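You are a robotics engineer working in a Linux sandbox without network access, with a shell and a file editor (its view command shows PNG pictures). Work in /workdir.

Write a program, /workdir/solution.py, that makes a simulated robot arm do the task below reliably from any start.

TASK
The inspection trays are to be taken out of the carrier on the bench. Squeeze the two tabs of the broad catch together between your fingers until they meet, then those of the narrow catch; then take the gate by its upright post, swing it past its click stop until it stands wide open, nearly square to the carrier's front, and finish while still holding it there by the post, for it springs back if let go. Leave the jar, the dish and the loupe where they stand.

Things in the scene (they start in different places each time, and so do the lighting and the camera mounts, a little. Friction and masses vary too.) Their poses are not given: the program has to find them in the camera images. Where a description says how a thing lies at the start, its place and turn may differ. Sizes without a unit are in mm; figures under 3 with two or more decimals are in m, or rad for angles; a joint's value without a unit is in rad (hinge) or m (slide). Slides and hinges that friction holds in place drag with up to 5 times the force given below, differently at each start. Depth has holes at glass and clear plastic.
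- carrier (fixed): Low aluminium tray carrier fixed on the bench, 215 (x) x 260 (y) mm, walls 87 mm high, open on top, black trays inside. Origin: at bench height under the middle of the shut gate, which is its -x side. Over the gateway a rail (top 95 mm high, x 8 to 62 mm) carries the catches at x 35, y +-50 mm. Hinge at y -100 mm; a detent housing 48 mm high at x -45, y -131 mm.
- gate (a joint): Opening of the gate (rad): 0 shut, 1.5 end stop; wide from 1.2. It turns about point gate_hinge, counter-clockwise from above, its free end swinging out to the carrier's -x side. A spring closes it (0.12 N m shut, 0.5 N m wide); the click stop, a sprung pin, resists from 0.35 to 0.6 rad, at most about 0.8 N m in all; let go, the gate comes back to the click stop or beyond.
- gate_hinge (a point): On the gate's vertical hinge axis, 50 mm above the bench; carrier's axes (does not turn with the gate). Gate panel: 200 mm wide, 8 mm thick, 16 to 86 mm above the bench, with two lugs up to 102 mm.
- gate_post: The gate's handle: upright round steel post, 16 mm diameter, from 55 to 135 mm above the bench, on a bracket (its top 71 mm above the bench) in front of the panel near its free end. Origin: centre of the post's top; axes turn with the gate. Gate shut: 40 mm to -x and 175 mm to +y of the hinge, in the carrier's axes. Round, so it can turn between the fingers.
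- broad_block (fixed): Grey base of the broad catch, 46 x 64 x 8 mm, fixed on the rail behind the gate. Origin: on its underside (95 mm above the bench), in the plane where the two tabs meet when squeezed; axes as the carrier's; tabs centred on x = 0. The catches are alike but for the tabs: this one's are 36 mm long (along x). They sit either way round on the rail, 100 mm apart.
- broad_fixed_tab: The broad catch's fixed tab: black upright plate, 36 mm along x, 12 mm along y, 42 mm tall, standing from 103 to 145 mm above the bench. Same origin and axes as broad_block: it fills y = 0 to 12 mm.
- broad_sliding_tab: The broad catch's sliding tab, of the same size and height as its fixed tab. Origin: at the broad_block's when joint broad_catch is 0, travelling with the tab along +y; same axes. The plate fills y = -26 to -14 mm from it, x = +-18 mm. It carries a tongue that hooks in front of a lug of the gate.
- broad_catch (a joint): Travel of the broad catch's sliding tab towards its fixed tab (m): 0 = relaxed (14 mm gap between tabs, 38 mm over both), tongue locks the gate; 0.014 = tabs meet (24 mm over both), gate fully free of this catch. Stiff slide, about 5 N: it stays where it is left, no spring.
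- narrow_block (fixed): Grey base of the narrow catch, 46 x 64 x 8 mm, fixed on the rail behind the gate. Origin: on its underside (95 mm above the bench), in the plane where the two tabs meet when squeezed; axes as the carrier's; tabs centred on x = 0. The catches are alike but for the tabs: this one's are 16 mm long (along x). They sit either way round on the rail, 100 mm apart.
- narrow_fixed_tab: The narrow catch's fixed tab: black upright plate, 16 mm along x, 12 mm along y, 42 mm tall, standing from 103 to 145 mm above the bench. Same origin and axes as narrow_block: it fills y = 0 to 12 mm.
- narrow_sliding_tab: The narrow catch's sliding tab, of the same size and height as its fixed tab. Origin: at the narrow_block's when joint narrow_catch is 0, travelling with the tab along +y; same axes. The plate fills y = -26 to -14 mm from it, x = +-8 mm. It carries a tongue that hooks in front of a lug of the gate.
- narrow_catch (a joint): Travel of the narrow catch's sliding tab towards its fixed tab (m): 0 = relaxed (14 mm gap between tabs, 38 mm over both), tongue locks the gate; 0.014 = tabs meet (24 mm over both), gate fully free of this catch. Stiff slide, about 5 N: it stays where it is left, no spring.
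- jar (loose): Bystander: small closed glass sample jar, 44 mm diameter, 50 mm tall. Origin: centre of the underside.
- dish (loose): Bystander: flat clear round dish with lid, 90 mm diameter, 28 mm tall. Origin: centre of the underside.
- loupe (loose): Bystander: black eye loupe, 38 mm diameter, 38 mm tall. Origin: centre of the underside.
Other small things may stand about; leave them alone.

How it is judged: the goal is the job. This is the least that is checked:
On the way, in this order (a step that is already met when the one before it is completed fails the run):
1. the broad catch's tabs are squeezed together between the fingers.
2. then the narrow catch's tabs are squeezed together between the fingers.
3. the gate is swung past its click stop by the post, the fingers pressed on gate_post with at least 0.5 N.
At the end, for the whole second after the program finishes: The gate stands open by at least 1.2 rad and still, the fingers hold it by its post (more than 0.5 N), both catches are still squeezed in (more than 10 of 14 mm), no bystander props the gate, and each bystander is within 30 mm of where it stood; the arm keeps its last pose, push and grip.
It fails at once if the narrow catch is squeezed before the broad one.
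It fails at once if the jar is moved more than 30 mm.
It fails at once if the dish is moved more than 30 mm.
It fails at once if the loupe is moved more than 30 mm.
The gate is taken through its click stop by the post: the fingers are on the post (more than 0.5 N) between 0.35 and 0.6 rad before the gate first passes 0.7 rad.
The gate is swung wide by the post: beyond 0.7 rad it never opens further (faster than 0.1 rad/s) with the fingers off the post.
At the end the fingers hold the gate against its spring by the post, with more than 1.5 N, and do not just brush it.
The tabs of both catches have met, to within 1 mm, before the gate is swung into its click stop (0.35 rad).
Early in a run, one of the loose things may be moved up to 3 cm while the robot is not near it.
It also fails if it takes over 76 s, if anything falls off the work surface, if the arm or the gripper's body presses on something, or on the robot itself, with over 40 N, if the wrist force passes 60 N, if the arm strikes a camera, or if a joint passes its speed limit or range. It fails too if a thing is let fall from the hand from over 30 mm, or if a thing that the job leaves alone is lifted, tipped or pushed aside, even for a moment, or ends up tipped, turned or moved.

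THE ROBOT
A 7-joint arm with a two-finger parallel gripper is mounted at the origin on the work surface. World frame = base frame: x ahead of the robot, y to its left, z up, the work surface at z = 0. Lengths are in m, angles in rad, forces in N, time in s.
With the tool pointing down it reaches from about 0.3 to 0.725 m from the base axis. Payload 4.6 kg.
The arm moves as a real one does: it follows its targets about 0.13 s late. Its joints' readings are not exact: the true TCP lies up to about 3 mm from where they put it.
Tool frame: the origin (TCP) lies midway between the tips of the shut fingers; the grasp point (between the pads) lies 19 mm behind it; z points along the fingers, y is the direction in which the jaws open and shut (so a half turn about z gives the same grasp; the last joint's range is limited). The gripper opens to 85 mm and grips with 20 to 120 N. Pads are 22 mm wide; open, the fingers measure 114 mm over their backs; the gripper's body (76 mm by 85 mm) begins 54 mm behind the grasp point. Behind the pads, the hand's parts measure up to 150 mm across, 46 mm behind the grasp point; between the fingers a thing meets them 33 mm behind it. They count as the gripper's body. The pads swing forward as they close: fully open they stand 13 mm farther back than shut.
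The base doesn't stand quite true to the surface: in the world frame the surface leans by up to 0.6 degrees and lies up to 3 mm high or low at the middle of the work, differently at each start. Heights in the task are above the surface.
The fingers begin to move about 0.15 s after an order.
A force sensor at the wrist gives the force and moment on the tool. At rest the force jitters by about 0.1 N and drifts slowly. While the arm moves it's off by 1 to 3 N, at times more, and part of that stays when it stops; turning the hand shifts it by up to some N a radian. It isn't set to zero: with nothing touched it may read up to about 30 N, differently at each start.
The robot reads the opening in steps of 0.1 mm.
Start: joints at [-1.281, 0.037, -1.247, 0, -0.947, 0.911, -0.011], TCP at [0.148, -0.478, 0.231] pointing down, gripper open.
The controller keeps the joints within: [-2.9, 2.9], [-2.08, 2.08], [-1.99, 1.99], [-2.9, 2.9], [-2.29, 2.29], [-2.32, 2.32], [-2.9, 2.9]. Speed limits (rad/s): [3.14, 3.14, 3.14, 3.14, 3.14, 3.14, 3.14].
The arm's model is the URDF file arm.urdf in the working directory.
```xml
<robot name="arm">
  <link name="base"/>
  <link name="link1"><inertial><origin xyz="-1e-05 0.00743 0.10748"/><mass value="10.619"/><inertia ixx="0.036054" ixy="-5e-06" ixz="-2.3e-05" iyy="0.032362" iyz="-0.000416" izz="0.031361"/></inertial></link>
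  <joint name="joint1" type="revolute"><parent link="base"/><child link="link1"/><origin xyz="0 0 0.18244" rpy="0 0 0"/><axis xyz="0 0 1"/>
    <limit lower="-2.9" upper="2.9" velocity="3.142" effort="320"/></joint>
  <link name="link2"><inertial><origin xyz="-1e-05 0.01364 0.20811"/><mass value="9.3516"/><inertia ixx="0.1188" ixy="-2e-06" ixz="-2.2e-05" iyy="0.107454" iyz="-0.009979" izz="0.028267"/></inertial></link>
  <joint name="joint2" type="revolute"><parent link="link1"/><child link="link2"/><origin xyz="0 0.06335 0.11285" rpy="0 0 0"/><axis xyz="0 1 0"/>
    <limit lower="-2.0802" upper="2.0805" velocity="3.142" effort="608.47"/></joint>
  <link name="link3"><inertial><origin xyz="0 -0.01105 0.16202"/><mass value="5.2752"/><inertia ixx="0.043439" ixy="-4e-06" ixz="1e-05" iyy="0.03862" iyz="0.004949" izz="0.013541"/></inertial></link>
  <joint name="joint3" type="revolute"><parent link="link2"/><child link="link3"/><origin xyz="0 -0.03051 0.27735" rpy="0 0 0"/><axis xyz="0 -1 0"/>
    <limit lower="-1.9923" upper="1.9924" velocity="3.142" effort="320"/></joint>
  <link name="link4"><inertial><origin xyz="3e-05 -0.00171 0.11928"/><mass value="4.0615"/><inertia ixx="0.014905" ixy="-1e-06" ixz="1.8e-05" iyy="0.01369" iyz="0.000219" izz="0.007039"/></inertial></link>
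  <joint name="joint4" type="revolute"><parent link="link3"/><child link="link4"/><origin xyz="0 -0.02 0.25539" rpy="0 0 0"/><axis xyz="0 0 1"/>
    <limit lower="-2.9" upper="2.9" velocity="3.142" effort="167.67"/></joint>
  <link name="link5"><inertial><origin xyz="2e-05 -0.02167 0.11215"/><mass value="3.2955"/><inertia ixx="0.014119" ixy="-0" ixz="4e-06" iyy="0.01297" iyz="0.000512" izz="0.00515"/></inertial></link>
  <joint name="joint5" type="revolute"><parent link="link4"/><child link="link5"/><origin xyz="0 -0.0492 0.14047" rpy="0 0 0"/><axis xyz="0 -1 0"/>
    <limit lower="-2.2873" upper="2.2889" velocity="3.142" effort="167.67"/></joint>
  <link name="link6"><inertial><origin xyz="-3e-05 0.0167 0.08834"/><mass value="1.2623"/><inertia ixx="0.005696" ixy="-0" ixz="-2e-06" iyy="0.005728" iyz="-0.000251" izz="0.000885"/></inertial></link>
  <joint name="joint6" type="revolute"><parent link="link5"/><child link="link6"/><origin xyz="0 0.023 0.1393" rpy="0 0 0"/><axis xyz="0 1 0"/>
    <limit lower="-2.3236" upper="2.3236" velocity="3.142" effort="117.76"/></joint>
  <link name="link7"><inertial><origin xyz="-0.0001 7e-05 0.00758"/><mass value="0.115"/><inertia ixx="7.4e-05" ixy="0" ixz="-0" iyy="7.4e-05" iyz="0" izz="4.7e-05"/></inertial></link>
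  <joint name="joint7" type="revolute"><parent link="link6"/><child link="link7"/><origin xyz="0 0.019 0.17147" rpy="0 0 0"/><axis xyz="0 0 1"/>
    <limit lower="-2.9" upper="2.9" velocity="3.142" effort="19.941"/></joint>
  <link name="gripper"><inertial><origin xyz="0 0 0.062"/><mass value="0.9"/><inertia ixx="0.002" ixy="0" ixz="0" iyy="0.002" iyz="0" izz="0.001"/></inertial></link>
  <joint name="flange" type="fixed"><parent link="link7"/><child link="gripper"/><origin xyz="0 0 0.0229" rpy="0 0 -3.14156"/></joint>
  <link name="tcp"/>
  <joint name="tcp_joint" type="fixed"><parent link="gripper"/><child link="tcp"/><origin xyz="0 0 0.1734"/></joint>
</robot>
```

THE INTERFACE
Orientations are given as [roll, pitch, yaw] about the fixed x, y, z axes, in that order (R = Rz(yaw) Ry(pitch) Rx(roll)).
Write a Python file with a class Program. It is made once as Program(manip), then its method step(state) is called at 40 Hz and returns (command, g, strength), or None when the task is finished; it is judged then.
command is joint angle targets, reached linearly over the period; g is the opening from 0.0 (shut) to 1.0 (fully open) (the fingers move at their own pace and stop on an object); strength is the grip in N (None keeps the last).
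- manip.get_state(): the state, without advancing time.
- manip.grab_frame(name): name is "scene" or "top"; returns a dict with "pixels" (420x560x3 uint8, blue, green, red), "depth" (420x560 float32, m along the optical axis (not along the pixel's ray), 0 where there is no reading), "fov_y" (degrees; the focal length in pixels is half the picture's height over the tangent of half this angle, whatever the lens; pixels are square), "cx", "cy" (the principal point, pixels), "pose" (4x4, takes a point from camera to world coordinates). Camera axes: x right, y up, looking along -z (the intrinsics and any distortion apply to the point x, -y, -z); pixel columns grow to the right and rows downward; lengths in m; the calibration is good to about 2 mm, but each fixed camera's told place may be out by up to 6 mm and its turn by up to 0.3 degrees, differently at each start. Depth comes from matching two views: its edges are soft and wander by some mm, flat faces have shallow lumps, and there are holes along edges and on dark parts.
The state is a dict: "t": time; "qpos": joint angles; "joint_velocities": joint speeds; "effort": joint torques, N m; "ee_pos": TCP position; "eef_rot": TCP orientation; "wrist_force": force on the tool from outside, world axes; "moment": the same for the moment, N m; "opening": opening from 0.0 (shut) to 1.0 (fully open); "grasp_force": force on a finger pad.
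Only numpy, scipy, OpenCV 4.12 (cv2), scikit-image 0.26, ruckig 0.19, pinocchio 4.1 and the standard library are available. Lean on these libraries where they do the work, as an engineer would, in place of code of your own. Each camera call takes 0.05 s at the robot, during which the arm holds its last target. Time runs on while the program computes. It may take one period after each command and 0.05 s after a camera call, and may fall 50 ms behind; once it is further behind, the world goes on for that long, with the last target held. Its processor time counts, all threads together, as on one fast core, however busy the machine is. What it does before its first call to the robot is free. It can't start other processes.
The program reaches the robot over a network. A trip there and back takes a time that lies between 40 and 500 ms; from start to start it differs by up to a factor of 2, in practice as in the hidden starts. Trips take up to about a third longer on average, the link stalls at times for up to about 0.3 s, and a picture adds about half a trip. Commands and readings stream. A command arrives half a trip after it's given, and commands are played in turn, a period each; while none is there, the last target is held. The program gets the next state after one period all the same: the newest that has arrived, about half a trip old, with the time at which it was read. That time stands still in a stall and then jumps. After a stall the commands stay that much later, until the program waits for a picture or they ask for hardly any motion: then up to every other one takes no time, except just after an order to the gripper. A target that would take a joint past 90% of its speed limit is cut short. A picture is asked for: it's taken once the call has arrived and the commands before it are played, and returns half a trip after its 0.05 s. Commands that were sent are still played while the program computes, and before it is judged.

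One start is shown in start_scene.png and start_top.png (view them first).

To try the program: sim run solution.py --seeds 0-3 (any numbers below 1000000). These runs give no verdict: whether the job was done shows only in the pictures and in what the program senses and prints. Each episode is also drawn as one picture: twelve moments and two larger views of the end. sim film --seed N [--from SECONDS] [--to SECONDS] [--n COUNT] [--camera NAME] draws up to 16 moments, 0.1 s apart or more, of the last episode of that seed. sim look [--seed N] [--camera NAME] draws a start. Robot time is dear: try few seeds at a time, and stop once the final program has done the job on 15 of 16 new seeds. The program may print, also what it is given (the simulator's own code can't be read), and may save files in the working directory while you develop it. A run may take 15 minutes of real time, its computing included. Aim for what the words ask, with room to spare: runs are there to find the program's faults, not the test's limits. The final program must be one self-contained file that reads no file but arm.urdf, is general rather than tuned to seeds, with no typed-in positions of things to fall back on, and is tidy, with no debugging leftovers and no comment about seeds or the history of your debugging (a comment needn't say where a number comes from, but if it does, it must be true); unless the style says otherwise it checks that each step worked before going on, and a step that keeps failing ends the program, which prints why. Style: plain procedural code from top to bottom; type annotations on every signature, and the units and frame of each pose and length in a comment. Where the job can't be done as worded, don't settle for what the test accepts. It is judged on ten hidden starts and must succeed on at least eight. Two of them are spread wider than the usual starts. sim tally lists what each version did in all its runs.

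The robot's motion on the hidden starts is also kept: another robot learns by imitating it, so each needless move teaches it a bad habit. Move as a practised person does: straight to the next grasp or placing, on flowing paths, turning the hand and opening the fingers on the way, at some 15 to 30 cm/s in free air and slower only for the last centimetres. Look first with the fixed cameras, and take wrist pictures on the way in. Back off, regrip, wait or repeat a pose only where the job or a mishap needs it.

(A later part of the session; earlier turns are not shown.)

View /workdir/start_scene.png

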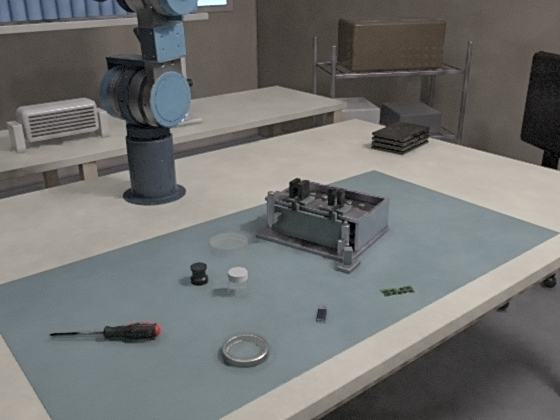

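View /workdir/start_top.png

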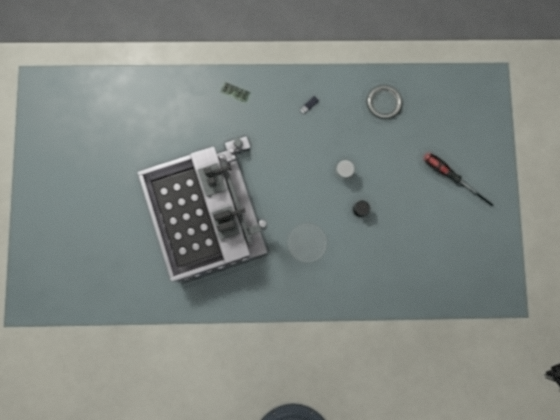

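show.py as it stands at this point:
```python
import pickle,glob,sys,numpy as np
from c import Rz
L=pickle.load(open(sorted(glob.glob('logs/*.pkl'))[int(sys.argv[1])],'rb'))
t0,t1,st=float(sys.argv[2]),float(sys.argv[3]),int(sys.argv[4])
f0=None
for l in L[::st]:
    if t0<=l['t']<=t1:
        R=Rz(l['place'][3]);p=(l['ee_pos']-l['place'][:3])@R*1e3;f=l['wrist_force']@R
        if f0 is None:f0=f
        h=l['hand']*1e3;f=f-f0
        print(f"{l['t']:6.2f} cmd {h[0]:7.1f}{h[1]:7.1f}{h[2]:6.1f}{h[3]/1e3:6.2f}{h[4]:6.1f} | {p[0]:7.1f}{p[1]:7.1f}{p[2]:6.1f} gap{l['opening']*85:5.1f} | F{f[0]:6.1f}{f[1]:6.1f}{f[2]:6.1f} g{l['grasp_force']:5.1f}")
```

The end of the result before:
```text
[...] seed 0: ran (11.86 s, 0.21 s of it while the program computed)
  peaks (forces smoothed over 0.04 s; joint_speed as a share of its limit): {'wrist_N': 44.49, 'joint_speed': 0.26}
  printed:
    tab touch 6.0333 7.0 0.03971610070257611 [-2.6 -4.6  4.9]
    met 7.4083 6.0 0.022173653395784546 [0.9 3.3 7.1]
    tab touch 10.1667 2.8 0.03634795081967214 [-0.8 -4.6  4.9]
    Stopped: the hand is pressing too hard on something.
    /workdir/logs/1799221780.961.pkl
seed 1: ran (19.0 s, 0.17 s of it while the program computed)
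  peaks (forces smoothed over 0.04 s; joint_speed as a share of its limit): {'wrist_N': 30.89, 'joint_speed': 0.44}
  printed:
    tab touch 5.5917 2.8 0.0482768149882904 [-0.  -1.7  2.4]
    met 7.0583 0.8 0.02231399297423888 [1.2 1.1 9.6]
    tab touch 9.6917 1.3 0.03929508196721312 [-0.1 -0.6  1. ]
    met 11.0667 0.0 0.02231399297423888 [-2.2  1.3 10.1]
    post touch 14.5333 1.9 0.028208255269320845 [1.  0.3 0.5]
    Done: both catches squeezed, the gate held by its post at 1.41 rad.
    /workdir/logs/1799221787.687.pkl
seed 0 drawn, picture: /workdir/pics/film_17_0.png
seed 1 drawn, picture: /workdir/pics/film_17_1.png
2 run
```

```bash
cd /workdir; python show.py -2 5.6 11 2; echo; python show.py -1 5.3 19 3
```

View /workdir/pics/film_17_1.png

```text
  5.61 cmd    35.0   51.0 121.0  0.00  44.0 |    35.0   51.0 121.0 gap 52.3 | F   0.0   0.0   0.0 g  0.0
  5.66 cmd    35.0   51.0 121.0  0.00  42.5 |    35.0   51.0 121.0 gap 50.9 | F  -0.0  -0.1  -0.1 g  0.0
  5.71 cmd    35.0   51.0 121.0  0.00  41.0 |    35.0   51.0 121.0 gap 49.4 | F  -0.1  -0.0  -0.0 g  0.0
  5.75 cmd    35.0   51.0 121.0  0.00  39.5 |    35.0   51.0 121.0 gap 48.0 | F  -0.1   0.0  -0.2 g  0.0
  5.80 cmd    35.0   51.0 121.0  0.00  38.0 |    35.0   51.0 121.0 gap 46.6 | F  -0.1   0.1  -0.1 g  0.0
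  5.85 cmd    35.0   51.0 121.0  0.00  36.5 |    35.0   51.0 121.0 gap 45.0 | F  -0.1   0.0  -0.1 g  0.0
  5.91 cmd    35.0   51.0 121.0  0.00  35.0 |    35.0   51.0 121.0 gap 43.4 | F  -0.0   0.1  -0.1 g  0.0
  5.95 cmd    35.0   51.0 121.0  0.00  33.5 |    35.0   51.0 121.0 gap 42.1 | F  -0.1  -0.0  -0.1 g  0.0
  6.01 cmd    35.0   51.0 121.0  0.00  32.0 |    35.0   51.0 121.0 gap 40.4 | F  -0.1   0.1  -0.1 g  0.0
  6.06 cmd    35.0   50.9 121.0  0.00  32.0 |    35.2   50.5 121.1 gap 39.0 | F  -4.3  -6.4   4.3 g  2.9
  6.11 cmd    34.9   50.9 121.1  0.00  32.2 |    35.3   49.9 121.2 gap 37.5 | F  -4.4  -9.2   7.5 g  4.5
  6.15 cmd    34.8   51.2 121.3  0.00  33.0 |    35.3   49.6 121.2 gap 36.2 | F  -3.4  -9.8   8.8 g  5.0
  6.21 cmd    34.8   51.7 121.6  0.00  33.6 |    35.3   50.1 121.4 gap 34.7 | F  -0.7   6.4  18.8 g 13.0
  6.26 cmd    34.8   52.2 121.8  0.00  33.2 |    35.3   50.8 121.5 gap 33.3 | F  -3.4  10.1  25.0 g 14.8
  6.30 cmd    34.7   52.7 122.0  0.00  32.5 |    35.3   51.2 121.5 gap 32.4 | F  -3.9   9.7  25.6 g 14.6
  6.36 cmd    34.7   53.2 122.2  0.00  31.8 |    35.3   51.3 121.6 gap 32.3 | F  -2.0   7.2  11.9 g 13.1
  6.41 cmd    34.7   53.6 122.3  0.00  31.1 |    35.3   51.3 121.5 gap 32.6 | F  -2.5   1.5   7.5 g  6.1
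  6.44 cmd    34.7   53.9 122.4  0.00  30.4 |    35.4   51.3 121.4 gap 33.1 | F   0.2  -0.2  -0.3 g  0.0
  6.51 cmd    34.7   54.3 122.5  0.00  29.7 |    35.3   51.8 121.4 gap 33.5 | F   0.3  -3.3   0.6 g  1.9
  6.55 cmd    34.7   54.5 122.5  0.00  29.0 |    35.3   51.8 121.6 gap 33.1 | F  -0.7  -8.6  -4.8 g  4.3
  6.61 cmd    34.7   54.8 122.6  0.00  28.3 |    35.2   51.8 121.7 gap 32.3 | F   1.7 -10.0  -8.6 g  4.9
  6.66 cmd    34.7   55.0 122.6  0.00  27.6 |    35.2   52.1 121.8 gap 31.6 | F   2.2 -10.2  -8.6 g  4.9
  6.71 cmd    34.8   55.2 122.6  0.00  26.8 |    35.2   52.5 121.8 gap 30.9 | F   2.5 -10.1  -8.7 g  4.9
  6.76 cmd    34.8   55.4 122.7  0.00  26.1 |    35.2   52.8 121.9 gap 30.2 | F   2.4  -9.8  -8.7 g  4.9
  6.80 cmd    34.8   55.7 122.7  0.00  25.4 |    35.2   53.0 122.0 gap 29.6 | F   2.2  -9.7  -8.4 g  4.9
  6.86 cmd    34.8   55.9 122.7  0.00  24.7 |    35.2   53.3 122.0 gap 28.8 | F   1.9  -9.8  -8.3 g  4.9
  6.91 cmd    34.9   56.1 122.8  0.00  24.1 |    35.2   53.6 122.1 gap 28.1 | F   2.2  -9.0  -7.7 g  5.2
  6.96 cmd    34.9   56.0 122.7  0.00  24.0 |    35.2   53.9 122.1 gap 27.4 | F   2.1  -8.5  -7.3 g  5.5
  7.01 cmd    34.9   55.9 122.7  0.00  23.0 |    35.2   54.3 122.2 gap 26.7 | F   1.9  -7.8  -6.8 g  5.9
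  7.06 cmd    34.9   55.9 122.7  0.00  21.0 |    35.2   54.6 122.2 gap 26.0 | F   2.0  -7.0  -6.4 g  6.3
  7.11 cmd    35.0   55.8 122.7  0.00  19.0 |    35.2   54.9 122.3 gap 25.3 | F   2.1  -5.1  -5.2 g  7.2
  7.16 cmd    35.0   55.8 122.6  0.00  17.0 |    35.2   55.2 122.3 gap 24.7 | F   2.0  -2.1  -2.5 g  8.7
  7.21 cmd    35.0   55.7 122.6  0.00  16.0 |    35.2   55.4 122.3 gap 24.3 | F   2.4  -2.1  -2.0 g  8.7
  7.26 cmd    35.0   55.7 122.6  0.00  16.0 |    35.2   55.4 122.3 gap 24.1 | F   1.9  -2.1  -1.3 g  8.7
  7.31 cmd    35.1   55.7 122.6  0.00  16.0 |    35.2   55.9 122.5 gap 22.7 | F   0.3   1.3   6.1 g 28.7
  7.35 cmd    35.1   55.8 122.7  0.00  16.0 |    35.2   56.0 122.6 gap 22.2 | F   1.2   3.2   7.0 g 43.8
  7.41 cmd    35.1   49.8 122.7  0.00  56.0 |    35.2   50.0 122.6 gap 22.2 | F   0.9   3.4   7.0 g 43.8
  7.45 cmd    35.1   49.8 122.7  0.00  56.0 |    35.2   50.0 122.6 gap 22.2 | F   1.0   3.2   7.0 g 43.8
  7.51 cmd    35.1   49.8 122.7  0.00  56.0 |    35.2   50.0 122.6 gap 22.2 | F   0.8   3.2   6.8 g 43.7
  7.56 cmd    35.1   49.8 122.7  0.00  56.0 |    35.2   50.0 122.6 gap 22.2 | F   0.1   2.6   6.9 g 43.7
  7.60 cmd    35.1   49.8 122.9  0.00  56.0 |    35.2   50.0 122.6 gap 22.2 | F  -0.1   2.7   7.0 g 43.7
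  7.64 cmd    35.1   49.8 123.6  0.00  56.0 |    35.2   50.0 122.6 gap 22.2 | F   0.0   2.6   7.0 g 43.7
  7.71 cmd    35.1   49.8 125.5  0.00  56.0 |    35.2   50.0 122.5 gap 28.1 | F  -0.2   0.5  -0.1 g  0.0
  7.76 cmd    35.1   49.8 128.8  0.00  56.0 |    35.2   50.0 122.5 gap 35.4 | F  -0.0  -0.1  -0.3 g  0.0
  7.81 cmd    35.1   49.8 133.7  0.00  56.0 |    35.2   50.0 122.5 gap 42.8 | F   0.2  -0.2  -0.3 g  0.0
  7.86 cmd    35.1   49.8 140.1  0.00  56.0 |    35.1   50.1 122.8 gap 50.2 | F   0.1  -0.3  -0.1 g  0.0
  7.91 cmd    35.1   49.5 147.3  0.00  56.0 |    35.1   50.2 123.7 gap 55.6 | F   0.6   0.1  -0.1 g  0.0
  7.94 cmd    35.1   48.2 154.6  0.00  56.0 |    35.0   50.2 124.9 gap 56.0 | F   0.2   0.2  -0.5 g  0.0
  8.01 cmd    35.1   45.2 161.0  0.00  56.0 |    35.0   50.3 129.2 gap 56.0 | F  -0.5   0.2  -1.0 g  0.0
  8.05 cmd    35.1   39.8 165.9  0.00  56.0 |    35.0   50.3 133.4 gap 56.0 | F   0.4   0.3  -1.4 g  0.0
  8.10 cmd    35.1   31.7 169.2  0.00  56.0 |    35.2   50.1 139.5 gap 56.0 | F   0.1   0.0  -0.1 g  0.0
  8.16 cmd    35.1   21.2 171.0  0.00  56.0 |    35.4   49.2 147.8 gap 56.0 | F  -0.4   1.0  -0.2 g  0.0
  8.21 cmd    35.1    9.0 171.8  0.00  56.0 |    35.5   47.4 155.1 gap 56.0 | F   0.4   1.9   0.9 g  0.0
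  8.26 cmd    35.0   -4.2 172.0  0.00  56.0 |    35.4   44.2 161.3 gap 56.0 | F  -0.3   0.2   0.2 g  0.0
  8.31 cmd    35.0  -17.2 171.8  0.00  56.0 |    35.4   38.6 166.1 gap 56.0 | F  -0.5   1.0   0.3 g  0.0
  8.35 cmd    35.0  -29.1 171.2  0.00  56.0 |    35.6   31.9 169.1 gap 56.0 | F  -1.4   1.4   1.0 g  0.0
  8.41 cmd    35.0  -39.0 169.9  0.00  56.0 |    35.7   20.2 171.7 gap 56.0 | F  -0.3   0.6   0.7 g  0.0
  8.45 cmd    35.0  -46.5 167.7  0.00  56.0 |    35.8   10.6 172.6 gap 56.0 | F  -0.7   1.5   0.6 g  0.0
  8.51 cmd    35.0  -51.3 164.4  0.00  56.0 |    35.8   -3.8 173.1 gap 56.0 | F   1.5   1.0   0.0 g  0.0
  8.56 cmd    35.0  -53.8 160.4  0.00  56.0 |    35.7  -16.1 172.8 gap 56.0 | F  -0.9  -0.6  -0.1 g  0.0
  8.61 cmd    35.0  -54.8 155.7  0.00  56.0 |    35.7  -27.4 172.0 gap 56.0 | F  -1.1  -1.0  -1.1 g  0.0
  8.65 cmd    35.0  -55.0 150.8  0.00  56.0 |    35.5  -35.5 170.7 gap 56.0 | F  -1.9  -1.4  -0.8 g  0.0
  8.71 cmd    35.0  -55.0 145.8  0.00  56.0 |    35.4  -44.1 167.9 gap 56.0 | F  -0.9  -1.2   1.2 g  0.0
  8.76 cmd    35.0  -55.0 140.8  0.00  56.0 |    35.3  -49.1 164.6 gap 56.0 | F   0.7  -1.9   0.2 g  0.0
  8.81 cmd    35.0  -55.0 135.9  0.00  56.0 |    35.0  -51.6 160.5 gap 56.0 | F   0.0  -0.6  -0.8 g  0.0
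  8.86 cmd    35.0  -55.0 131.4  0.00  56.0 |    35.0  -53.1 156.4 gap 56.0 | F  -0.2   0.2  -0.7 g  0.0
  8.91 cmd    35.0  -55.0 127.6  0.00  56.0 |    35.2  -54.1 151.8 gap 56.0 | F  -0.6  -0.3   0.4 g  0.0
  8.95 cmd    35.0  -55.0 124.6  0.00  56.0 |    35.3  -54.4 147.7 gap 56.0 | F  -1.2   0.9  -0.4 g  0.0
  9.01 cmd    35.0  -55.0 122.6  0.00  56.0 |    35.3  -54.5 141.7 gap 56.0 | F  -0.1  -0.2   0.5 g  0.0
  9.05 cmd    35.0  -55.0 121.6  0.00  56.0 |    35.2  -54.6 137.6 gap 56.0 | F  -0.8   0.4   0.1 g  0.0
  9.10 cmd    35.0  -55.0 121.1  0.00  56.0 |    35.2  -54.6 133.0 gap 56.0 | F  -0.4   0.4  -0.4 g  0.0
  9.16 cmd    35.0  -55.0 121.0  0.00  56.0 |    35.1  -54.6 128.4 gap 56.0 | F   0.2  -0.3  -0.2 g  0.0
  9.21 cmd    35.0  -55.0 121.0  0.00  56.0 |    35.1  -54.6 125.5 gap 56.0 | F  -0.8   0.2  -0.9 g  0.0
  9.26 cmd    35.0  -55.0 121.0  0.00  54.5 |    35.0  -54.7 123.5 gap 56.0 | F  -0.1  -0.1  -0.2 g  0.0
  9.31 cmd    35.0  -55.0 121.0  0.00  53.0 |    35.0  -54.7 122.3 gap 56.0 | F  -0.3  -0.1  -0.4 g  0.0
  9.35 cmd    35.0  -55.0 121.0  0.00  51.5 |    35.0  -54.8 121.7 gap 56.0 | F   0.1  -0.3  -0.3 g  0.0
  9.41 cmd    35.0  -55.0 121.0  0.00  50.0 |    35.1  -54.9 121.4 gap 56.0 | F   0.1  -0.0   0.1 g  0.0
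  9.45 cmd    35.0  -55.0 121.0  0.00  48.5 |    35.1  -55.0 121.4 gap 56.0 | F   0.1  -0.1  -0.1 g  0.0
  9.45 cmd    35.0  -55.0 121.0  0.00  47.0 |    35.1  -55.0 121.4 gap 56.0 | F   0.1  -0.1  -0.1 g  0.0
  9.54 cmd    35.0  -55.0 121.0  0.00  45.5 |    35.1  -55.0 121.3 gap 53.5 | F   0.1  -0.2  -0.3 g  0.0
  9.61 cmd    35.0  -55.0 121.0  0.00  44.0 |    35.1  -55.0 121.2 gap 51.6 | F  -0.0  -0.3  -0.0 g  0.0
  9.66 cmd    35.0  -55.0 121.0  0.00  42.5 |    35.1  -55.0 121.2 gap 50.1 | F  -0.1  -0.2  -0.1 g  0.0
  9.71 cmd    35.0  -55.0 121.0  0.00  41.0 |    35.1  -55.0 121.1 gap 50.0 | F  -0.0  -0.1  -0.2 g  0.0
  9.75 cmd    35.0  -55.0 121.0  0.00  39.5 |    35.0  -55.0 121.1 gap 48.8 | F  -0.2  -0.1  -0.2 g  0.0
  9.81 cmd    35.0  -55.0 121.0  0.00  38.0 |    35.0  -55.0 121.1 gap 47.2 | F  -0.2  -0.1  -0.1 g  0.0
  9.86 cmd    35.0  -55.0 121.0  0.00  36.5 |    35.0  -55.0 121.0 gap 45.6 | F  -0.1   0.0  -0.1 g  0.0
  9.91 cmd    35.0  -55.0 121.0  0.00  35.0 |    35.0  -55.0 121.0 gap 44.2 | F  -0.2  -0.1  -0.1 g  0.0
  9.96 cmd    35.0  -55.0 121.0  0.00  33.5 |    35.0  -55.0 121.0 gap 42.7 | F  -0.1  -0.2  -0.0 g  0.0
 10.00 cmd    35.0  -55.0 121.0  0.00  32.0 |    35.0  -55.0 121.0 gap 41.3 | F  -0.1  -0.2  -0.1 g  0.0
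 10.06 cmd    35.0  -55.0 121.0  0.00  30.5 |    35.0  -55.0 121.0 gap 39.7 | F   0.1  -0.2   0.0 g  0.0
 10.11 cmd    35.0  -55.0 121.0  0.00  29.0 |    35.0  -55.0 121.0 gap 38.2 | F  -0.1   0.0   0.0 g  0.0
 10.15 cmd    35.0  -55.0 121.0  0.00  27.5 |    35.0  -55.0 121.0 gap 36.8 | F  -0.1  -0.1  -0.1 g  0.0
 10.21 cmd    35.0  -55.1 121.0  0.00  27.5 |    35.1  -55.6 121.1 gap 35.2 | F  -1.5  -3.6   2.9 g  1.7
 10.26 cmd    35.0  -54.8 121.1  0.00  27.9 |    35.1  -55.7 121.2 gap 34.0 | F   1.5  10.1  19.6 g 17.0
 10.31 cmd    35.0  -54.0 121.3  0.00  29.2 |    35.1  -55.4 121.3 gap 33.4 | F   0.5  11.4  20.7 g 17.9
 10.36 cmd    35.0  -52.9 121.6  0.00  31.0 |    35.1  -54.3 121.4 gap 31.2 | F  -1.5  17.7  27.5 g 20.8
 10.40 cmd    35.0  -51.7 121.8  0.00  32.6 |    35.1  -53.7 121.5 gap 29.9 | F   1.4  27.4  34.4 g 25.7

  5.33 cmd    35.0   51.0 121.0  0.00  47.0 |    35.0   51.0 121.0 gap 56.1 | F   0.0   0.0   0.0 g  0.0
  5.42 cmd    35.0   51.0 121.0  0.00  44.7 |    35.0   51.0 121.0 gap 53.5 | F  -0.1  -0.1   0.0 g  0.0
  5.49 cmd    35.0   51.0 121.0  0.00  42.5 |    35.0   51.0 121.0 gap 51.2 | F  -0.1  -0.2  -0.0 g  0.0
  5.56 cmd    35.0   51.0 121.0  0.00  40.2 |    35.0   51.0 121.0 gap 49.4 | F  -0.2  -0.1   0.1 g  0.0
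  5.64 cmd    35.0   50.9 121.0  0.00  40.2 |    35.2   50.3 121.1 gap 46.9 | F  -1.8  -6.6   4.9 g  3.1
  5.71 cmd    35.0   49.9 121.2  0.00  38.5 |    35.2   49.7 121.2 gap 45.0 | F  -1.3  -6.3   5.5 g  3.2
  5.79 cmd    34.9   48.5 121.4  0.00  35.9 |    35.2   49.7 121.2 gap 42.4 | F  -0.3  -6.5   6.0 g  3.2
  5.87 cmd    34.9   47.6 121.6  0.00  33.7 |    35.2   49.7 121.2 gap 40.4 | F  -0.1  -6.3   6.0 g  3.2
  5.93 cmd    34.9   48.0 121.7  0.00  32.6 |    35.3   49.5 121.0 gap 40.3 | F  -0.3  -2.6   2.4 g  1.3
  6.01 cmd    34.9   48.5 121.9  0.00  31.5 |    35.4   48.8 121.0 gap 38.7 | F  -1.9  -3.0   2.7 g  1.5
  6.08 cmd    34.9   48.9 122.0  0.00  30.5 |    35.4   47.6 121.3 gap 36.1 | F  -2.4  -5.6   3.1 g  2.4
  6.16 cmd    34.8   49.3 122.2  0.00  29.4 |    35.4   47.0 121.6 gap 34.0 | F  -2.3  -6.6   3.5 g  3.2
  6.23 cmd    34.8   49.7 122.3  0.00  28.3 |    35.4   47.0 121.6 gap 32.7 | F  -1.9  -6.4   4.7 g  3.2
  6.32 cmd    34.8   50.1 122.4  0.00  27.3 |    35.4   47.0 121.9 gap 31.4 | F  -2.1  -6.3  -2.3 g  3.1
  6.39 cmd    34.7   50.5 122.6  0.00  26.2 |    35.3   47.4 122.0 gap 30.5 | F  -0.3  -6.3  -1.8 g  3.2
  6.47 cmd    34.8   51.0 122.7  0.00  25.1 |    35.2   47.9 122.1 gap 29.3 | F   1.8  -6.5  -2.7 g  3.1
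  6.54 cmd    34.8   51.3 122.7  0.00  24.2 |    35.1   48.4 122.3 gap 28.3 | F   3.9  -6.5  -2.8 g  3.3
  6.62 cmd    34.9   51.3 122.7  0.00  24.0 |    35.1   49.0 122.4 gap 27.2 | F   4.7  -5.7  -2.6 g  3.7
  6.68 cmd    35.0   51.2 122.7  0.00  22.0 |    35.0   49.4 122.4 gap 26.4 | F   4.5  -5.8  -2.9 g  3.5
  6.77 cmd    35.1   51.1 122.7  0.00  19.0 |    35.1   50.0 122.5 gap 25.1 | F   4.1  -4.0  -1.5 g  4.5
  6.84 cmd    35.2   51.1 122.7  0.00  16.0 |    35.1   50.4 122.5 gap 24.3 | F   3.5  -1.6   0.8 g  5.6
  6.91 cmd    35.2   51.0 122.7  0.00  16.0 |    35.1   50.5 122.6 gap 24.1 | F   2.8  -3.7  -0.9 g  4.5
  6.99 cmd    35.3   51.1 122.8  0.00  16.0 |    35.1   50.8 122.8 gap 22.5 | F   2.1   5.7  23.1 g 43.7
  7.06 cmd    35.3   50.3 122.8  0.00  56.0 |    35.1   50.0 122.8 gap 22.3 | F   1.0   1.0   9.7 g 43.8
  7.14 cmd    35.3   50.3 122.8  0.00  56.0 |    35.1   50.0 122.8 gap 22.3 | F   0.2   0.7   9.6 g 43.7
  7.21 cmd    35.3   50.3 122.9  0.00  56.0 |    35.1   50.0 122.8 gap 22.3 | F  -0.6   0.6   9.5 g 43.7
  7.29 cmd    35.3   50.3 123.3  0.00  56.0 |    35.1   50.0 122.8 gap 22.3 | F  -0.8   0.5   9.6 g 43.7
  7.37 cmd    35.3   50.3 125.6  0.00  56.0 |    35.1   50.1 122.7 gap 26.0 | F  -0.4   0.6   0.4 g  0.0
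  7.43 cmd    35.3   50.3 131.2  0.00  56.0 |    35.1   50.1 122.7 gap 35.6 | F  -0.1  -0.5   0.3 g  0.0
  7.52 cmd    35.3   50.3 140.2  0.00  56.0 |    35.1   50.3 122.7 gap 48.0 | F  -0.2  -0.3   0.4 g  0.0
  7.59 cmd    35.3   49.5 151.1  0.00  56.0 |    35.0   50.8 123.8 gap 55.9 | F  -0.2  -0.1  -0.6 g  0.0
  7.67 cmd    35.3   45.7 161.0  0.00  56.0 |    35.0   50.9 127.9 gap 56.0 | F  -1.3   0.0  -0.6 g  0.0
  7.74 cmd    35.2   36.6 167.8  0.00  56.0 |    35.0   50.7 135.4 gap 56.0 | F  -0.9   0.2   1.0 g  0.0
  7.81 cmd    35.2   21.7 171.1  0.00  56.0 |    35.2   50.1 144.2 gap 56.0 | F   0.3   0.6   1.0 g  0.0
  7.89 cmd    35.2    2.9 171.9  0.00  56.0 |    35.6   47.3 156.1 gap 56.0 | F   0.2   0.4   0.2 g  0.0
  7.96 cmd    35.1  -16.7 171.8  0.00  56.0 |    35.7   42.1 163.7 gap 56.0 | F   0.6   0.1   1.2 g  0.0
  8.04 cmd    35.1  -34.0 170.7  0.00  56.0 |    35.9   29.3 169.8 gap 56.0 | F   0.5   1.5  -0.1 g  0.0
  8.12 cmd    35.0  -46.2 167.7  0.00  56.0 |    35.9   12.9 172.4 gap 56.0 | F   0.4  -0.2   0.7 g  0.0
  8.18 cmd    35.0  -52.7 162.6  0.00  56.0 |    35.9   -3.6 173.0 gap 56.0 | F  -0.1  -0.1  -0.2 g  0.0
  8.27 cmd    35.0  -54.8 155.9  0.00  56.0 |    35.9  -23.5 172.3 gap 56.0 | F  -0.0  -0.2   0.5 g  0.0
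  8.33 cmd    35.0  -55.0 148.5  0.00  56.0 |    35.8  -36.6 170.4 gap 56.0 | F  -0.3  -0.4   0.6 g  0.0
  8.41 cmd    35.0  -55.0 141.0  0.00  56.0 |    35.6  -46.7 166.4 gap 56.0 | F  -0.5  -1.8   1.0 g  0.0
  8.49 cmd    35.0  -55.0 133.8  0.00  56.0 |    35.4  -51.7 159.9 gap 56.0 | F  -0.0  -0.5  -0.8 g  0.0
  8.57 cmd    35.0  -55.0 127.7  0.00  56.0 |    35.4  -53.8 153.5 gap 56.0 | F   0.0  -0.5  -0.0 g  0.0
  8.63 cmd    35.0  -55.0 123.6  0.00  56.0 |    35.3  -54.5 147.0 gap 56.0 | F   0.3  -0.2   0.3 g  0.0
  8.71 cmd    35.0  -55.0 121.6  0.00  56.0 |    35.2  -54.7 139.4 gap 56.0 | F  -0.4  -0.3  -0.2 g  0.0
  8.79 cmd    35.0  -55.0 121.0  0.00  56.0 |    35.1  -54.7 131.7 gap 56.0 | F  -0.2  -0.7  -0.4 g  0.0
  8.85 cmd    35.0  -55.0 121.0  0.00  56.0 |    35.0  -54.7 127.4 gap 56.0 | F  -0.7  -0.3   0.0 g  0.0
  8.94 cmd    35.0  -55.0 121.0  0.00  53.7 |    35.0  -54.7 123.3 gap 56.0 | F  -0.1   0.2  -0.5 g  0.0
  9.01 cmd    35.0  -55.0 121.0  0.00  51.5 |    34.9  -54.8 121.9 gap 56.0 | F  -0.1  -0.0  -0.4 g  0.0
  9.09 cmd    35.0  -55.0 121.0  0.00  49.2 |    35.0  -55.0 121.4 gap 56.0 | F  -0.2  -0.3  -0.0 g  0.0
  9.17 cmd    35.0  -55.0 121.0  0.00  47.0 |    35.0  -55.0 121.3 gap 55.0 | F  -0.3  -0.2   0.0 g  0.0
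  9.24 cmd    35.0  -55.0 121.0  0.00  44.7 |    35.0  -55.1 121.2 gap 52.8 | F  -0.1  -0.3   0.1 g  0.0
  9.31 cmd    35.0  -55.0 121.0  0.00  42.5 |    35.0  -55.1 121.2 gap 50.9 | F  -0.1  -0.3   0.1 g  0.0
  9.38 cmd    35.0  -55.0 121.0  0.00  40.2 |    35.0  -55.0 121.1 gap 48.7 | F  -0.2  -0.1   0.2 g  0.0
  9.47 cmd    35.0  -55.0 121.0  0.00  38.0 |    35.0  -55.0 121.1 gap 46.0 | F  -0.1  -0.3   0.1 g  0.0
  9.54 cmd    35.0  -55.0 121.0  0.00  35.7 |    35.0  -55.0 121.1 gap 43.8 | F  -0.1  -0.4   0.1 g  0.0
  9.62 cmd    35.0  -55.0 121.0  0.00  33.5 |    35.0  -55.0 121.0 gap 41.5 | F  -0.1  -0.3   0.2 g  0.0
  9.69 cmd    35.0  -55.0 121.0  0.00  32.0 |    35.0  -55.0 121.0 gap 39.3 | F  -0.3  -1.0   1.2 g  0.8
  9.77 cmd    35.0  -55.0 121.1  0.00  32.2 |    35.1  -56.0 121.2 gap 37.0 | F  -1.6  -8.1   7.7 g  4.1
  9.84 cmd    35.0  -54.2 121.5  0.00  33.7 |    35.1  -56.2 121.3 gap 35.1 | F   0.8   8.7  27.1 g 16.7
  9.92 cmd    35.0  -53.3 121.9  0.00  33.6 |    35.1  -55.1 121.5 gap 33.0 | F   0.4  16.2  34.1 g 20.3
  9.98 cmd    35.0  -52.6 122.1  0.00  32.5 |    35.1  -54.8 121.6 gap 32.4 | F   0.8   8.6  14.8 g 16.5
 10.07 cmd    35.0  -51.9 122.3  0.00  31.4 |    35.1  -54.8 121.6 gap 32.8 | F   1.0   0.4   1.2 g  2.4
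 10.14 cmd    35.0  -51.4 122.4  0.00  30.3 |    34.9  -54.2 121.4 gap 33.8 | F   0.0  -3.3   1.9 g  1.6
 10.21 cmd    35.1  -51.0 122.5  0.00  29.2 |    34.9  -54.1 121.7 gap 33.4 | F   0.6  -9.2  -5.6 g  4.4
 10.29 cmd    35.1  -50.7 122.6  0.00  28.1 |    35.0  -54.1 121.9 gap 32.1 | F   0.1 -12.8  -8.1 g  6.0
 10.37 cmd    35.1  -50.3 122.6  0.00  27.0 |    34.9  -53.6 122.0 gap 31.0 | F   0.6 -12.4  -7.9 g  6.0
 10.43 cmd    35.1  -50.0 122.7  0.00  25.8 |    34.9  -53.2 122.0 gap 30.2 | F   0.6 -12.3  -7.7 g  6.0
 10.52 cmd    35.1  -49.7 122.7  0.00  24.7 |    34.9  -52.7 122.2 gap 28.8 | F   0.3 -11.7  -6.8 g  6.6
 10.58 cmd    35.1  -49.5 122.8  0.00  24.0 |    34.9  -52.3 122.2 gap 27.9 | F   0.8 -11.3  -6.7 g  6.6
 10.67 cmd    35.1  -49.7 122.7  0.00  23.0 |    34.9  -51.7 122.3 gap 26.7 | F   0.7  -8.7  -4.7 g  7.9
 10.72 cmd    35.1  -49.8 122.7  0.00  20.0 |    34.9  -51.3 122.4 gap 25.8 | F   0.6  -7.5  -4.1 g  8.3
 10.82 cmd    35.2  -49.9 122.7  0.00  17.0 |    34.9  -50.7 122.4 gap 24.6 | F   0.6  -2.9   0.2 g 10.7
 10.88 cmd    35.2  -50.0 122.7  0.00  16.0 |    34.9  -50.6 122.4 gap 24.3 | F  -1.0  -4.1   1.9 g 10.2
 10.96 cmd    35.1  -50.0 122.8  0.00  16.0 |    34.9  -50.1 122.6 gap 22.7 | F  -2.0  -0.2   7.0 g 29.3
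 11.03 cmd    35.1  -49.9 122.8  0.00  16.0 |    34.9  -50.0 122.7 gap 22.3 | F  -2.4   0.9  10.5 g 43.6
 11.12 cmd    35.1  -49.9 122.8  0.00  56.0 |    34.9  -50.0 122.7 gap 22.3 | F  -2.5   0.9  10.4 g 43.6
 11.19 cmd    35.1  -49.9 122.8  0.00  56.0 |    34.9  -50.0 122.7 gap 22.3 | F  -2.4   1.1   9.4 g 43.6
 11.27 cmd    35.1  -49.9 123.0  0.00  56.0 |    34.9  -50.0 122.7 gap 22.3 | F  -2.5   1.1   9.4 g 43.6
 11.33 cmd    35.1  -49.9 124.5  0.00  56.0 |    34.9  -49.9 122.6 gap 24.7 | F   0.0  -1.1  -0.9 g  0.5
 11.42 cmd    35.1  -49.9 128.9  0.00  56.0 |    35.1  -49.9 122.6 gap 36.8 | F  -0.1  -0.5   0.2 g  0.0
 11.49 cmd    35.1  -49.9 136.8  0.00  56.0 |    35.1  -49.7 122.7 gap 47.9 | F  -0.2  -0.5  -0.1 g  0.0
 11.57 cmd    35.0  -49.8 147.4 -0.00  56.0 |    35.2  -49.6 124.1 gap 55.9 | F  -0.3  -0.3  -0.5 g  0.0
 11.64 cmd    34.1  -48.5 158.0 -0.02  56.0 |    35.2  -49.4 127.9 gap 56.0 | F  -0.7  -0.0  -0.5 g  0.0
 11.72 cmd    31.7  -44.9 165.9 -0.06  56.1 |    35.1  -49.5 135.2 gap 56.0 | F  -1.3  -0.3  -0.1 g  0.0
 11.79 cmd    27.2  -38.2 170.3 -0.13  56.2 |    35.0  -49.5 145.3 gap 56.0 | F   0.3  -1.1   0.1 g  0.0
 11.86 cmd    21.1  -29.2 171.8 -0.23  56.3 |    34.7  -48.7 154.5 gap 56.0 | F   0.4   0.1   1.3 g  0.0
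 11.94 cmd    14.3  -19.1 172.0 -0.34  56.5 |    32.6  -45.4 164.1 gap 56.0 | F  -0.4  -1.3   1.0 g  0.0
 12.02 cmd     7.4   -8.8 172.0 -0.45  56.7 |    28.6  -39.3 169.8 gap 56.1 | F  -0.9  -2.9   0.3 g  0.0
 12.09 cmd     0.5    1.5 172.0 -0.56  56.8 |    23.0  -31.1 172.4 gap 56.3 | F   0.4  -2.4  -1.2 g  0.0
 12.17 cmd    -6.5   11.8 172.0 -0.67  57.0 |    16.5  -21.4 173.2 gap 56.4 | F   1.2  -1.2  -0.5 g  0.0
 12.23 cmd   -13.4   22.1 172.0 -0.79  57.2 |    10.4  -12.4 173.4 gap 56.6 | F   1.3  -1.2   0.6 g  0.0
 12.31 cmd   -20.3   32.4 172.0 -0.90  57.3 |     3.5   -2.2 173.5 gap 56.7 | F  -0.1  -2.4  -0.2 g  0.0
 12.39 cmd   -27.3   42.7 172.0 -1.01  57.5 |    -4.2    9.3 173.6 gap 56.8 | F  -0.8  -2.7   0.4 g  0.0
 12.47 cmd   -34.1   52.8 171.9 -1.12  57.7 |   -11.2   19.5 173.6 gap 57.1 | F   0.4  -1.6   1.0 g  0.0
 12.54 cmd   -40.1   61.8 170.9 -1.22  57.8 |   -18.1   29.8 173.6 gap 57.3 | F  -0.2  -1.7   1.3 g  0.0
 12.61 cmd   -44.5   68.3 168.2 -1.29  57.9 |   -24.3   39.0 173.6 gap 57.4 | F  -0.2  -2.6   0.5 g  0.0
 12.69 cmd   -46.9   71.9 163.3 -1.33  58.0 |   -31.8   50.1 173.4 gap 57.5 | F  -0.7  -1.9   1.4 g  0.0
 12.77 cmd   -47.7   73.1 156.6 -1.34  58.0 |   -37.8   59.0 172.4 gap 57.7 | F  -2.1  -1.7   1.6 g  0.0
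 12.84 cmd   -47.8   73.2 149.2 -1.35  58.0 |   -42.5   65.8 170.0 gap 57.8 | F  -0.9  -3.1   1.1 g  0.0
 12.91 cmd   -47.8   73.2 141.7 -1.35  58.0 |   -45.1   69.7 166.1 gap 58.0 | F  -1.4  -3.7   0.8 g  0.0
 12.98 cmd   -47.8   73.2 134.2 -1.35  58.0 |   -46.5   71.8 160.1 gap 58.0 | F  -2.3  -3.4   1.0 g  0.0
 13.06 cmd   -47.8   73.2 126.8 -1.35  58.0 |   -47.2   73.2 152.6 gap 58.0 | F  -0.8  -2.7   0.1 g  0.0
 13.13 cmd   -47.8   73.2 119.7 -1.35  58.0 |   -47.4   73.2 145.1 gap 58.0 | F  -0.3  -3.6   1.1 g  0.0
 13.21 cmd   -47.8   73.2 113.9 -1.35  58.0 |   -47.5   73.1 137.4 gap 58.0 | F  -0.9  -3.7   1.2 g  0.0
 13.28 cmd   -47.8   73.2 110.1 -1.35  58.0 |   -47.6   73.2 129.6 gap 58.0 | F  -0.5  -3.9   0.1 g  0.0
 13.37 cmd   -47.8   73.2 108.4 -1.35  58.0 |   -47.7   73.3 121.6 gap 58.0 | F  -0.7  -3.4   0.4 g  0.0
 13.43 cmd   -47.8   73.2 108.0 -1.35  58.0 |   -47.8   73.3 116.2 gap 58.0 | F  -1.2  -2.8  -0.1 g  0.0
 13.52 cmd   -47.8   73.2 108.0 -1.35  58.0 |   -47.8   73.4 111.5 gap 58.0 | F  -1.1  -3.2  -0.2 g  0.0
 13.59 cmd   -47.8   73.2 108.0 -1.35  55.0 |   -47.8   73.3 109.3 gap 58.0 | F  -1.5  -3.1  -0.2 g  0.0
 13.65 cmd   -47.8   73.2 108.0 -1.35  52.0 |   -47.8   73.3 108.6 gap 58.0 | F  -1.2  -3.5  -0.1 g  0.0
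 13.73 cmd   -47.8   73.2 108.0 -1.35  49.0 |   -47.8   73.2 108.3 gap 58.0 | F  -1.1  -3.2   0.1 g  0.0
 13.81 cmd   -47.8   73.2 108.0 -1.35  46.0 |   -47.8   73.1 108.2 gap 57.1 | F  -1.2  -3.3  -0.1 g  0.0
 13.89 cmd   -47.8   73.2 108.0 -1.35  43.0 |   -47.8   73.1 108.2 gap 53.8 | F  -1.1  -3.3  -0.1 g  0.0
 13.96 cmd   -47.8   73.2 108.0 -1.35  40.0 |   -47.8   73.2 108.1 gap 51.2 | F  -1.0  -3.2  -0.0 g  0.0
 14.04 cmd   -47.8   73.2 108.0 -1.35  37.0 |   -47.8   73.2 108.1 gap 47.7 | F  -1.1  -3.3   0.1 g  0.0
 14.12 cmd   -47.8   73.2 108.0 -1.35  34.0 |   -47.8   73.2 108.0 gap 44.6 | F  -1.1  -3.3  -0.1 g  0.0
 14.19 cmd   -47.8   73.2 108.0 -1.35  31.0 |   -47.8   73.2 108.0 gap 41.7 | F  -1.1  -3.3   0.1 g  0.0
 14.27 cmd   -47.8   73.2 108.0 -1.35  28.0 |   -47.8   73.2 108.0 gap 38.7 | F  -1.1  -3.3  -0.0 g  0.0
 14.33 cmd   -47.8   73.2 108.0 -1.35  25.0 |   -47.8   73.2 108.0 gap 36.2 | F  -1.2  -3.3   0.0 g  0.0
 14.41 cmd   -47.8   73.2 108.0 -1.35  22.0 |   -47.8   73.2 108.0 gap 33.3 | F  -1.0  -3.2  -0.0 g  0.0
 14.48 cmd   -47.8   73.2 108.0 -1.35  19.0 |   -47.8   73.2 108.0 gap 30.2 | F  -0.9  -3.2  -0.1 g  0.0
 14.56 cmd   -45.8   73.2 108.0 -1.35  14.0 |   -45.9   73.2 108.0 gap 27.2 | F   0.4  -3.0   0.5 g  0.6
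 14.64 cmd   -45.8   73.2 108.0 -1.35  11.0 |   -45.9   73.2 108.0 gap 23.7 | F   0.7  -2.6   0.8 g  0.3
 14.72 cmd   -45.7   73.2 108.0 -1.35   8.0 |   -45.9   73.2 108.0 gap 20.6 | F   0.6  -2.6   0.7 g  0.3
 14.79 cmd   -45.7   73.2 108.0 -1.35   8.0 |   -45.9   73.2 108.0 gap 17.5 | F   0.8  -2.8   0.6 g  0.3
 14.86 cmd   -45.7   73.3 108.1 -1.35   8.0 |   -45.9   73.2 108.0 gap 15.2 | F  -0.8  -1.1   6.8 g 26.7
 14.94 cmd   -45.7   73.3 108.1 -1.35   8.0 |   -45.9   73.2 108.0 gap 15.2 | F  -0.7  -1.1   6.9 g 26.7
 15.02 cmd   -46.0   73.3 108.2 -1.34   8.0 |   -45.9   73.2 108.0 gap 15.2 | F  -0.9  -1.1   6.9 g 26.7
 15.09 cmd   -47.2   73.0 108.2 -1.34   8.0 |   -45.9   73.2 108.0 gap 15.2 | F  -0.8  -1.1   7.0 g 26.7
 15.16 cmd   -50.0   72.3 108.3 -1.32   8.0 |   -45.9   73.2 108.0 gap 15.2 | F  -0.7  -1.2   6.9 g 26.7
 15.24 cmd   -54.7   70.8 108.3 -1.29   8.0 |   -46.2   73.2 108.0 gap 15.2 | F   0.0  -3.1   5.8 g 26.7
 15.32 cmd   -61.6   68.4 108.4 -1.25   8.0 |   -47.2   72.9 108.0 gap 15.2 | F   0.8  -4.3   6.0 g 26.6
 15.39 cmd   -70.0   65.1 108.4 -1.20   8.0 |   -49.8   72.1 108.0 gap 15.2 | F  -0.3  -2.4   8.4 g 26.8
 15.47 cmd   -79.3   60.9 108.5 -1.15   8.0 |   -54.2   70.8 108.0 gap 15.2 | F  -0.3  -1.7   6.9 g 26.8
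 15.53 cmd   -88.8   55.9 108.5 -1.09   8.0 |   -59.7   68.9 108.0 gap 15.2 | F   0.7  -1.7   6.5 g 26.7
 15.62 cmd   -98.0   50.3 108.6 -1.03   8.0 |   -68.4   65.6 108.0 gap 15.2 | F   0.2  -1.6   5.2 g 26.6
 15.69 cmd  -106.8   44.1 108.6 -0.97   8.0 |   -76.5   61.9 108.0 gap 15.2 | F  -0.2  -2.0   4.4 g 26.6
 15.76 cmd  -115.3   37.4 108.6 -0.91   8.0 |   -82.3   59.0 108.0 gap 15.2 | F   2.7  -3.6   1.6 g 26.4
 15.84 cmd  -123.3   30.2 108.6 -0.85   8.0 |   -91.1   54.1 107.9 gap 15.2 | F   1.0  -3.2   1.3 g 26.3
 15.91 cmd  -130.8   22.6 108.7 -0.79   8.0 |   -98.8   49.3 107.9 gap 15.2 | F   1.6  -3.7   0.7 g 26.2
 15.98 cmd  -137.9   14.5 108.7 -0.73   8.0 |  -107.2   43.4 107.9 gap 15.2 | F   3.7  -1.9   1.7 g 26.3
 16.07 cmd  -144.5    6.0 108.7 -0.67   8.0 |  -116.3   36.0 107.8 gap 15.2 | F   3.5  -1.4  -0.6 g 26.2
 16.13 cmd  -150.5   -2.9 108.7 -0.61   8.0 |  -123.4   29.6 107.8 gap 15.2 | F   3.5  -0.9  -0.6 g 26.2
 16.22 cmd  -156.0  -12.1 108.7 -0.55   8.0 |  -131.7   21.0 107.8 gap 15.2 | F   3.5  -1.5  -1.3 g 26.1
 16.28 cmd  -160.9  -21.7 108.7 -0.49   8.0 |  -137.9   13.7 107.7 gap 15.2 | F   3.6  -3.0  -1.8 g 26.1
 16.37 cmd  -165.3  -31.5 108.6 -0.43   8.0 |  -145.2    4.2 107.7 gap 15.2 | F   2.9  -2.8  -2.3 g 26.0
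 16.43 cmd  -169.0  -41.6 108.6 -0.37   8.0 |  -150.5   -3.7 107.6 gap 15.2 | F   2.7  -3.2  -2.5 g 26.0
 16.52 cmd  -172.2  -51.8 108.6 -0.31   8.0 |  -156.5  -13.9 107.6 gap 15.2 | F  -0.2   1.0  -2.6 g 26.0
 16.59 cmd  -174.7  -62.2 108.6 -0.25   8.0 |  -161.3  -23.2 107.5 gap 15.2 | F   2.4   0.3  -1.7 g 26.1
 16.66 cmd  -176.6  -72.8 108.6 -0.19   8.0 |  -165.1  -31.8 107.4 gap 15.2 | F   0.3   0.9  -1.5 g 26.1
 16.73 cmd  -177.9  -83.2 108.6 -0.13   8.0 |  -168.9  -41.8 107.4 gap 15.2 | F   1.4   0.4  -2.0 g 26.1
 16.81 cmd  -178.5  -92.8 108.6 -0.07   8.0 |  -172.0  -52.0 107.3 gap 15.2 | F   0.2   1.3  -2.2 g 26.0
 16.89 cmd  -178.7 -100.9 108.5 -0.03   8.0 |  -174.8  -63.6 107.2 gap 15.2 | F  -1.2   0.7  -2.1 g 26.0
 16.97 cmd  -178.6 -106.9 108.5  0.01   8.0 |  -176.7  -74.0 107.2 gap 15.2 | F  -2.5   2.0  -0.6 g 26.0
 17.03 cmd  -178.3 -110.6 108.5  0.03   8.0 |  -177.9  -83.0 107.1 gap 15.2 | F   5.1   0.5  -2.8 g 26.0
 17.10 cmd  -178.1 -112.5 108.5  0.04   8.0 |  -178.5  -91.2 107.0 gap 15.2 | F   6.0   1.2  -2.2 g 26.1
 17.19 cmd  -177.9 -113.1 108.5  0.04   8.0 |  -178.7 -100.6 106.9 gap 15.2 | F   6.6   1.2  -2.2 g 26.1
 17.27 cmd  -177.8 -113.2 108.5  0.04   8.0 |  -178.6 -106.0 106.9 gap 15.2 | F   4.4   1.8  -1.3 g 26.2
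 17.33 cmd  -177.7 -113.2 108.5  0.04   8.0 |  -178.5 -109.1 106.9 gap 15.2 | F   3.6   1.9  -1.6 g 26.2
 17.42 cmd  -177.7 -113.2 108.5  0.04   8.0 |  -178.3 -111.1 106.9 gap 15.2 | F   1.8   1.9  -4.3 g 25.9
 17.49 cmd  -177.7 -113.2 108.5  0.04   8.0 |  -178.2 -111.8 107.0 gap 15.2 | F  -0.8   1.5  -8.0 g 25.5
 17.52 cmd  -177.7 -113.2 108.5  0.04   8.0 |  -178.2 -111.9 107.0 gap 15.2 | F  -1.3   1.5  -9.3 g 25.3
```

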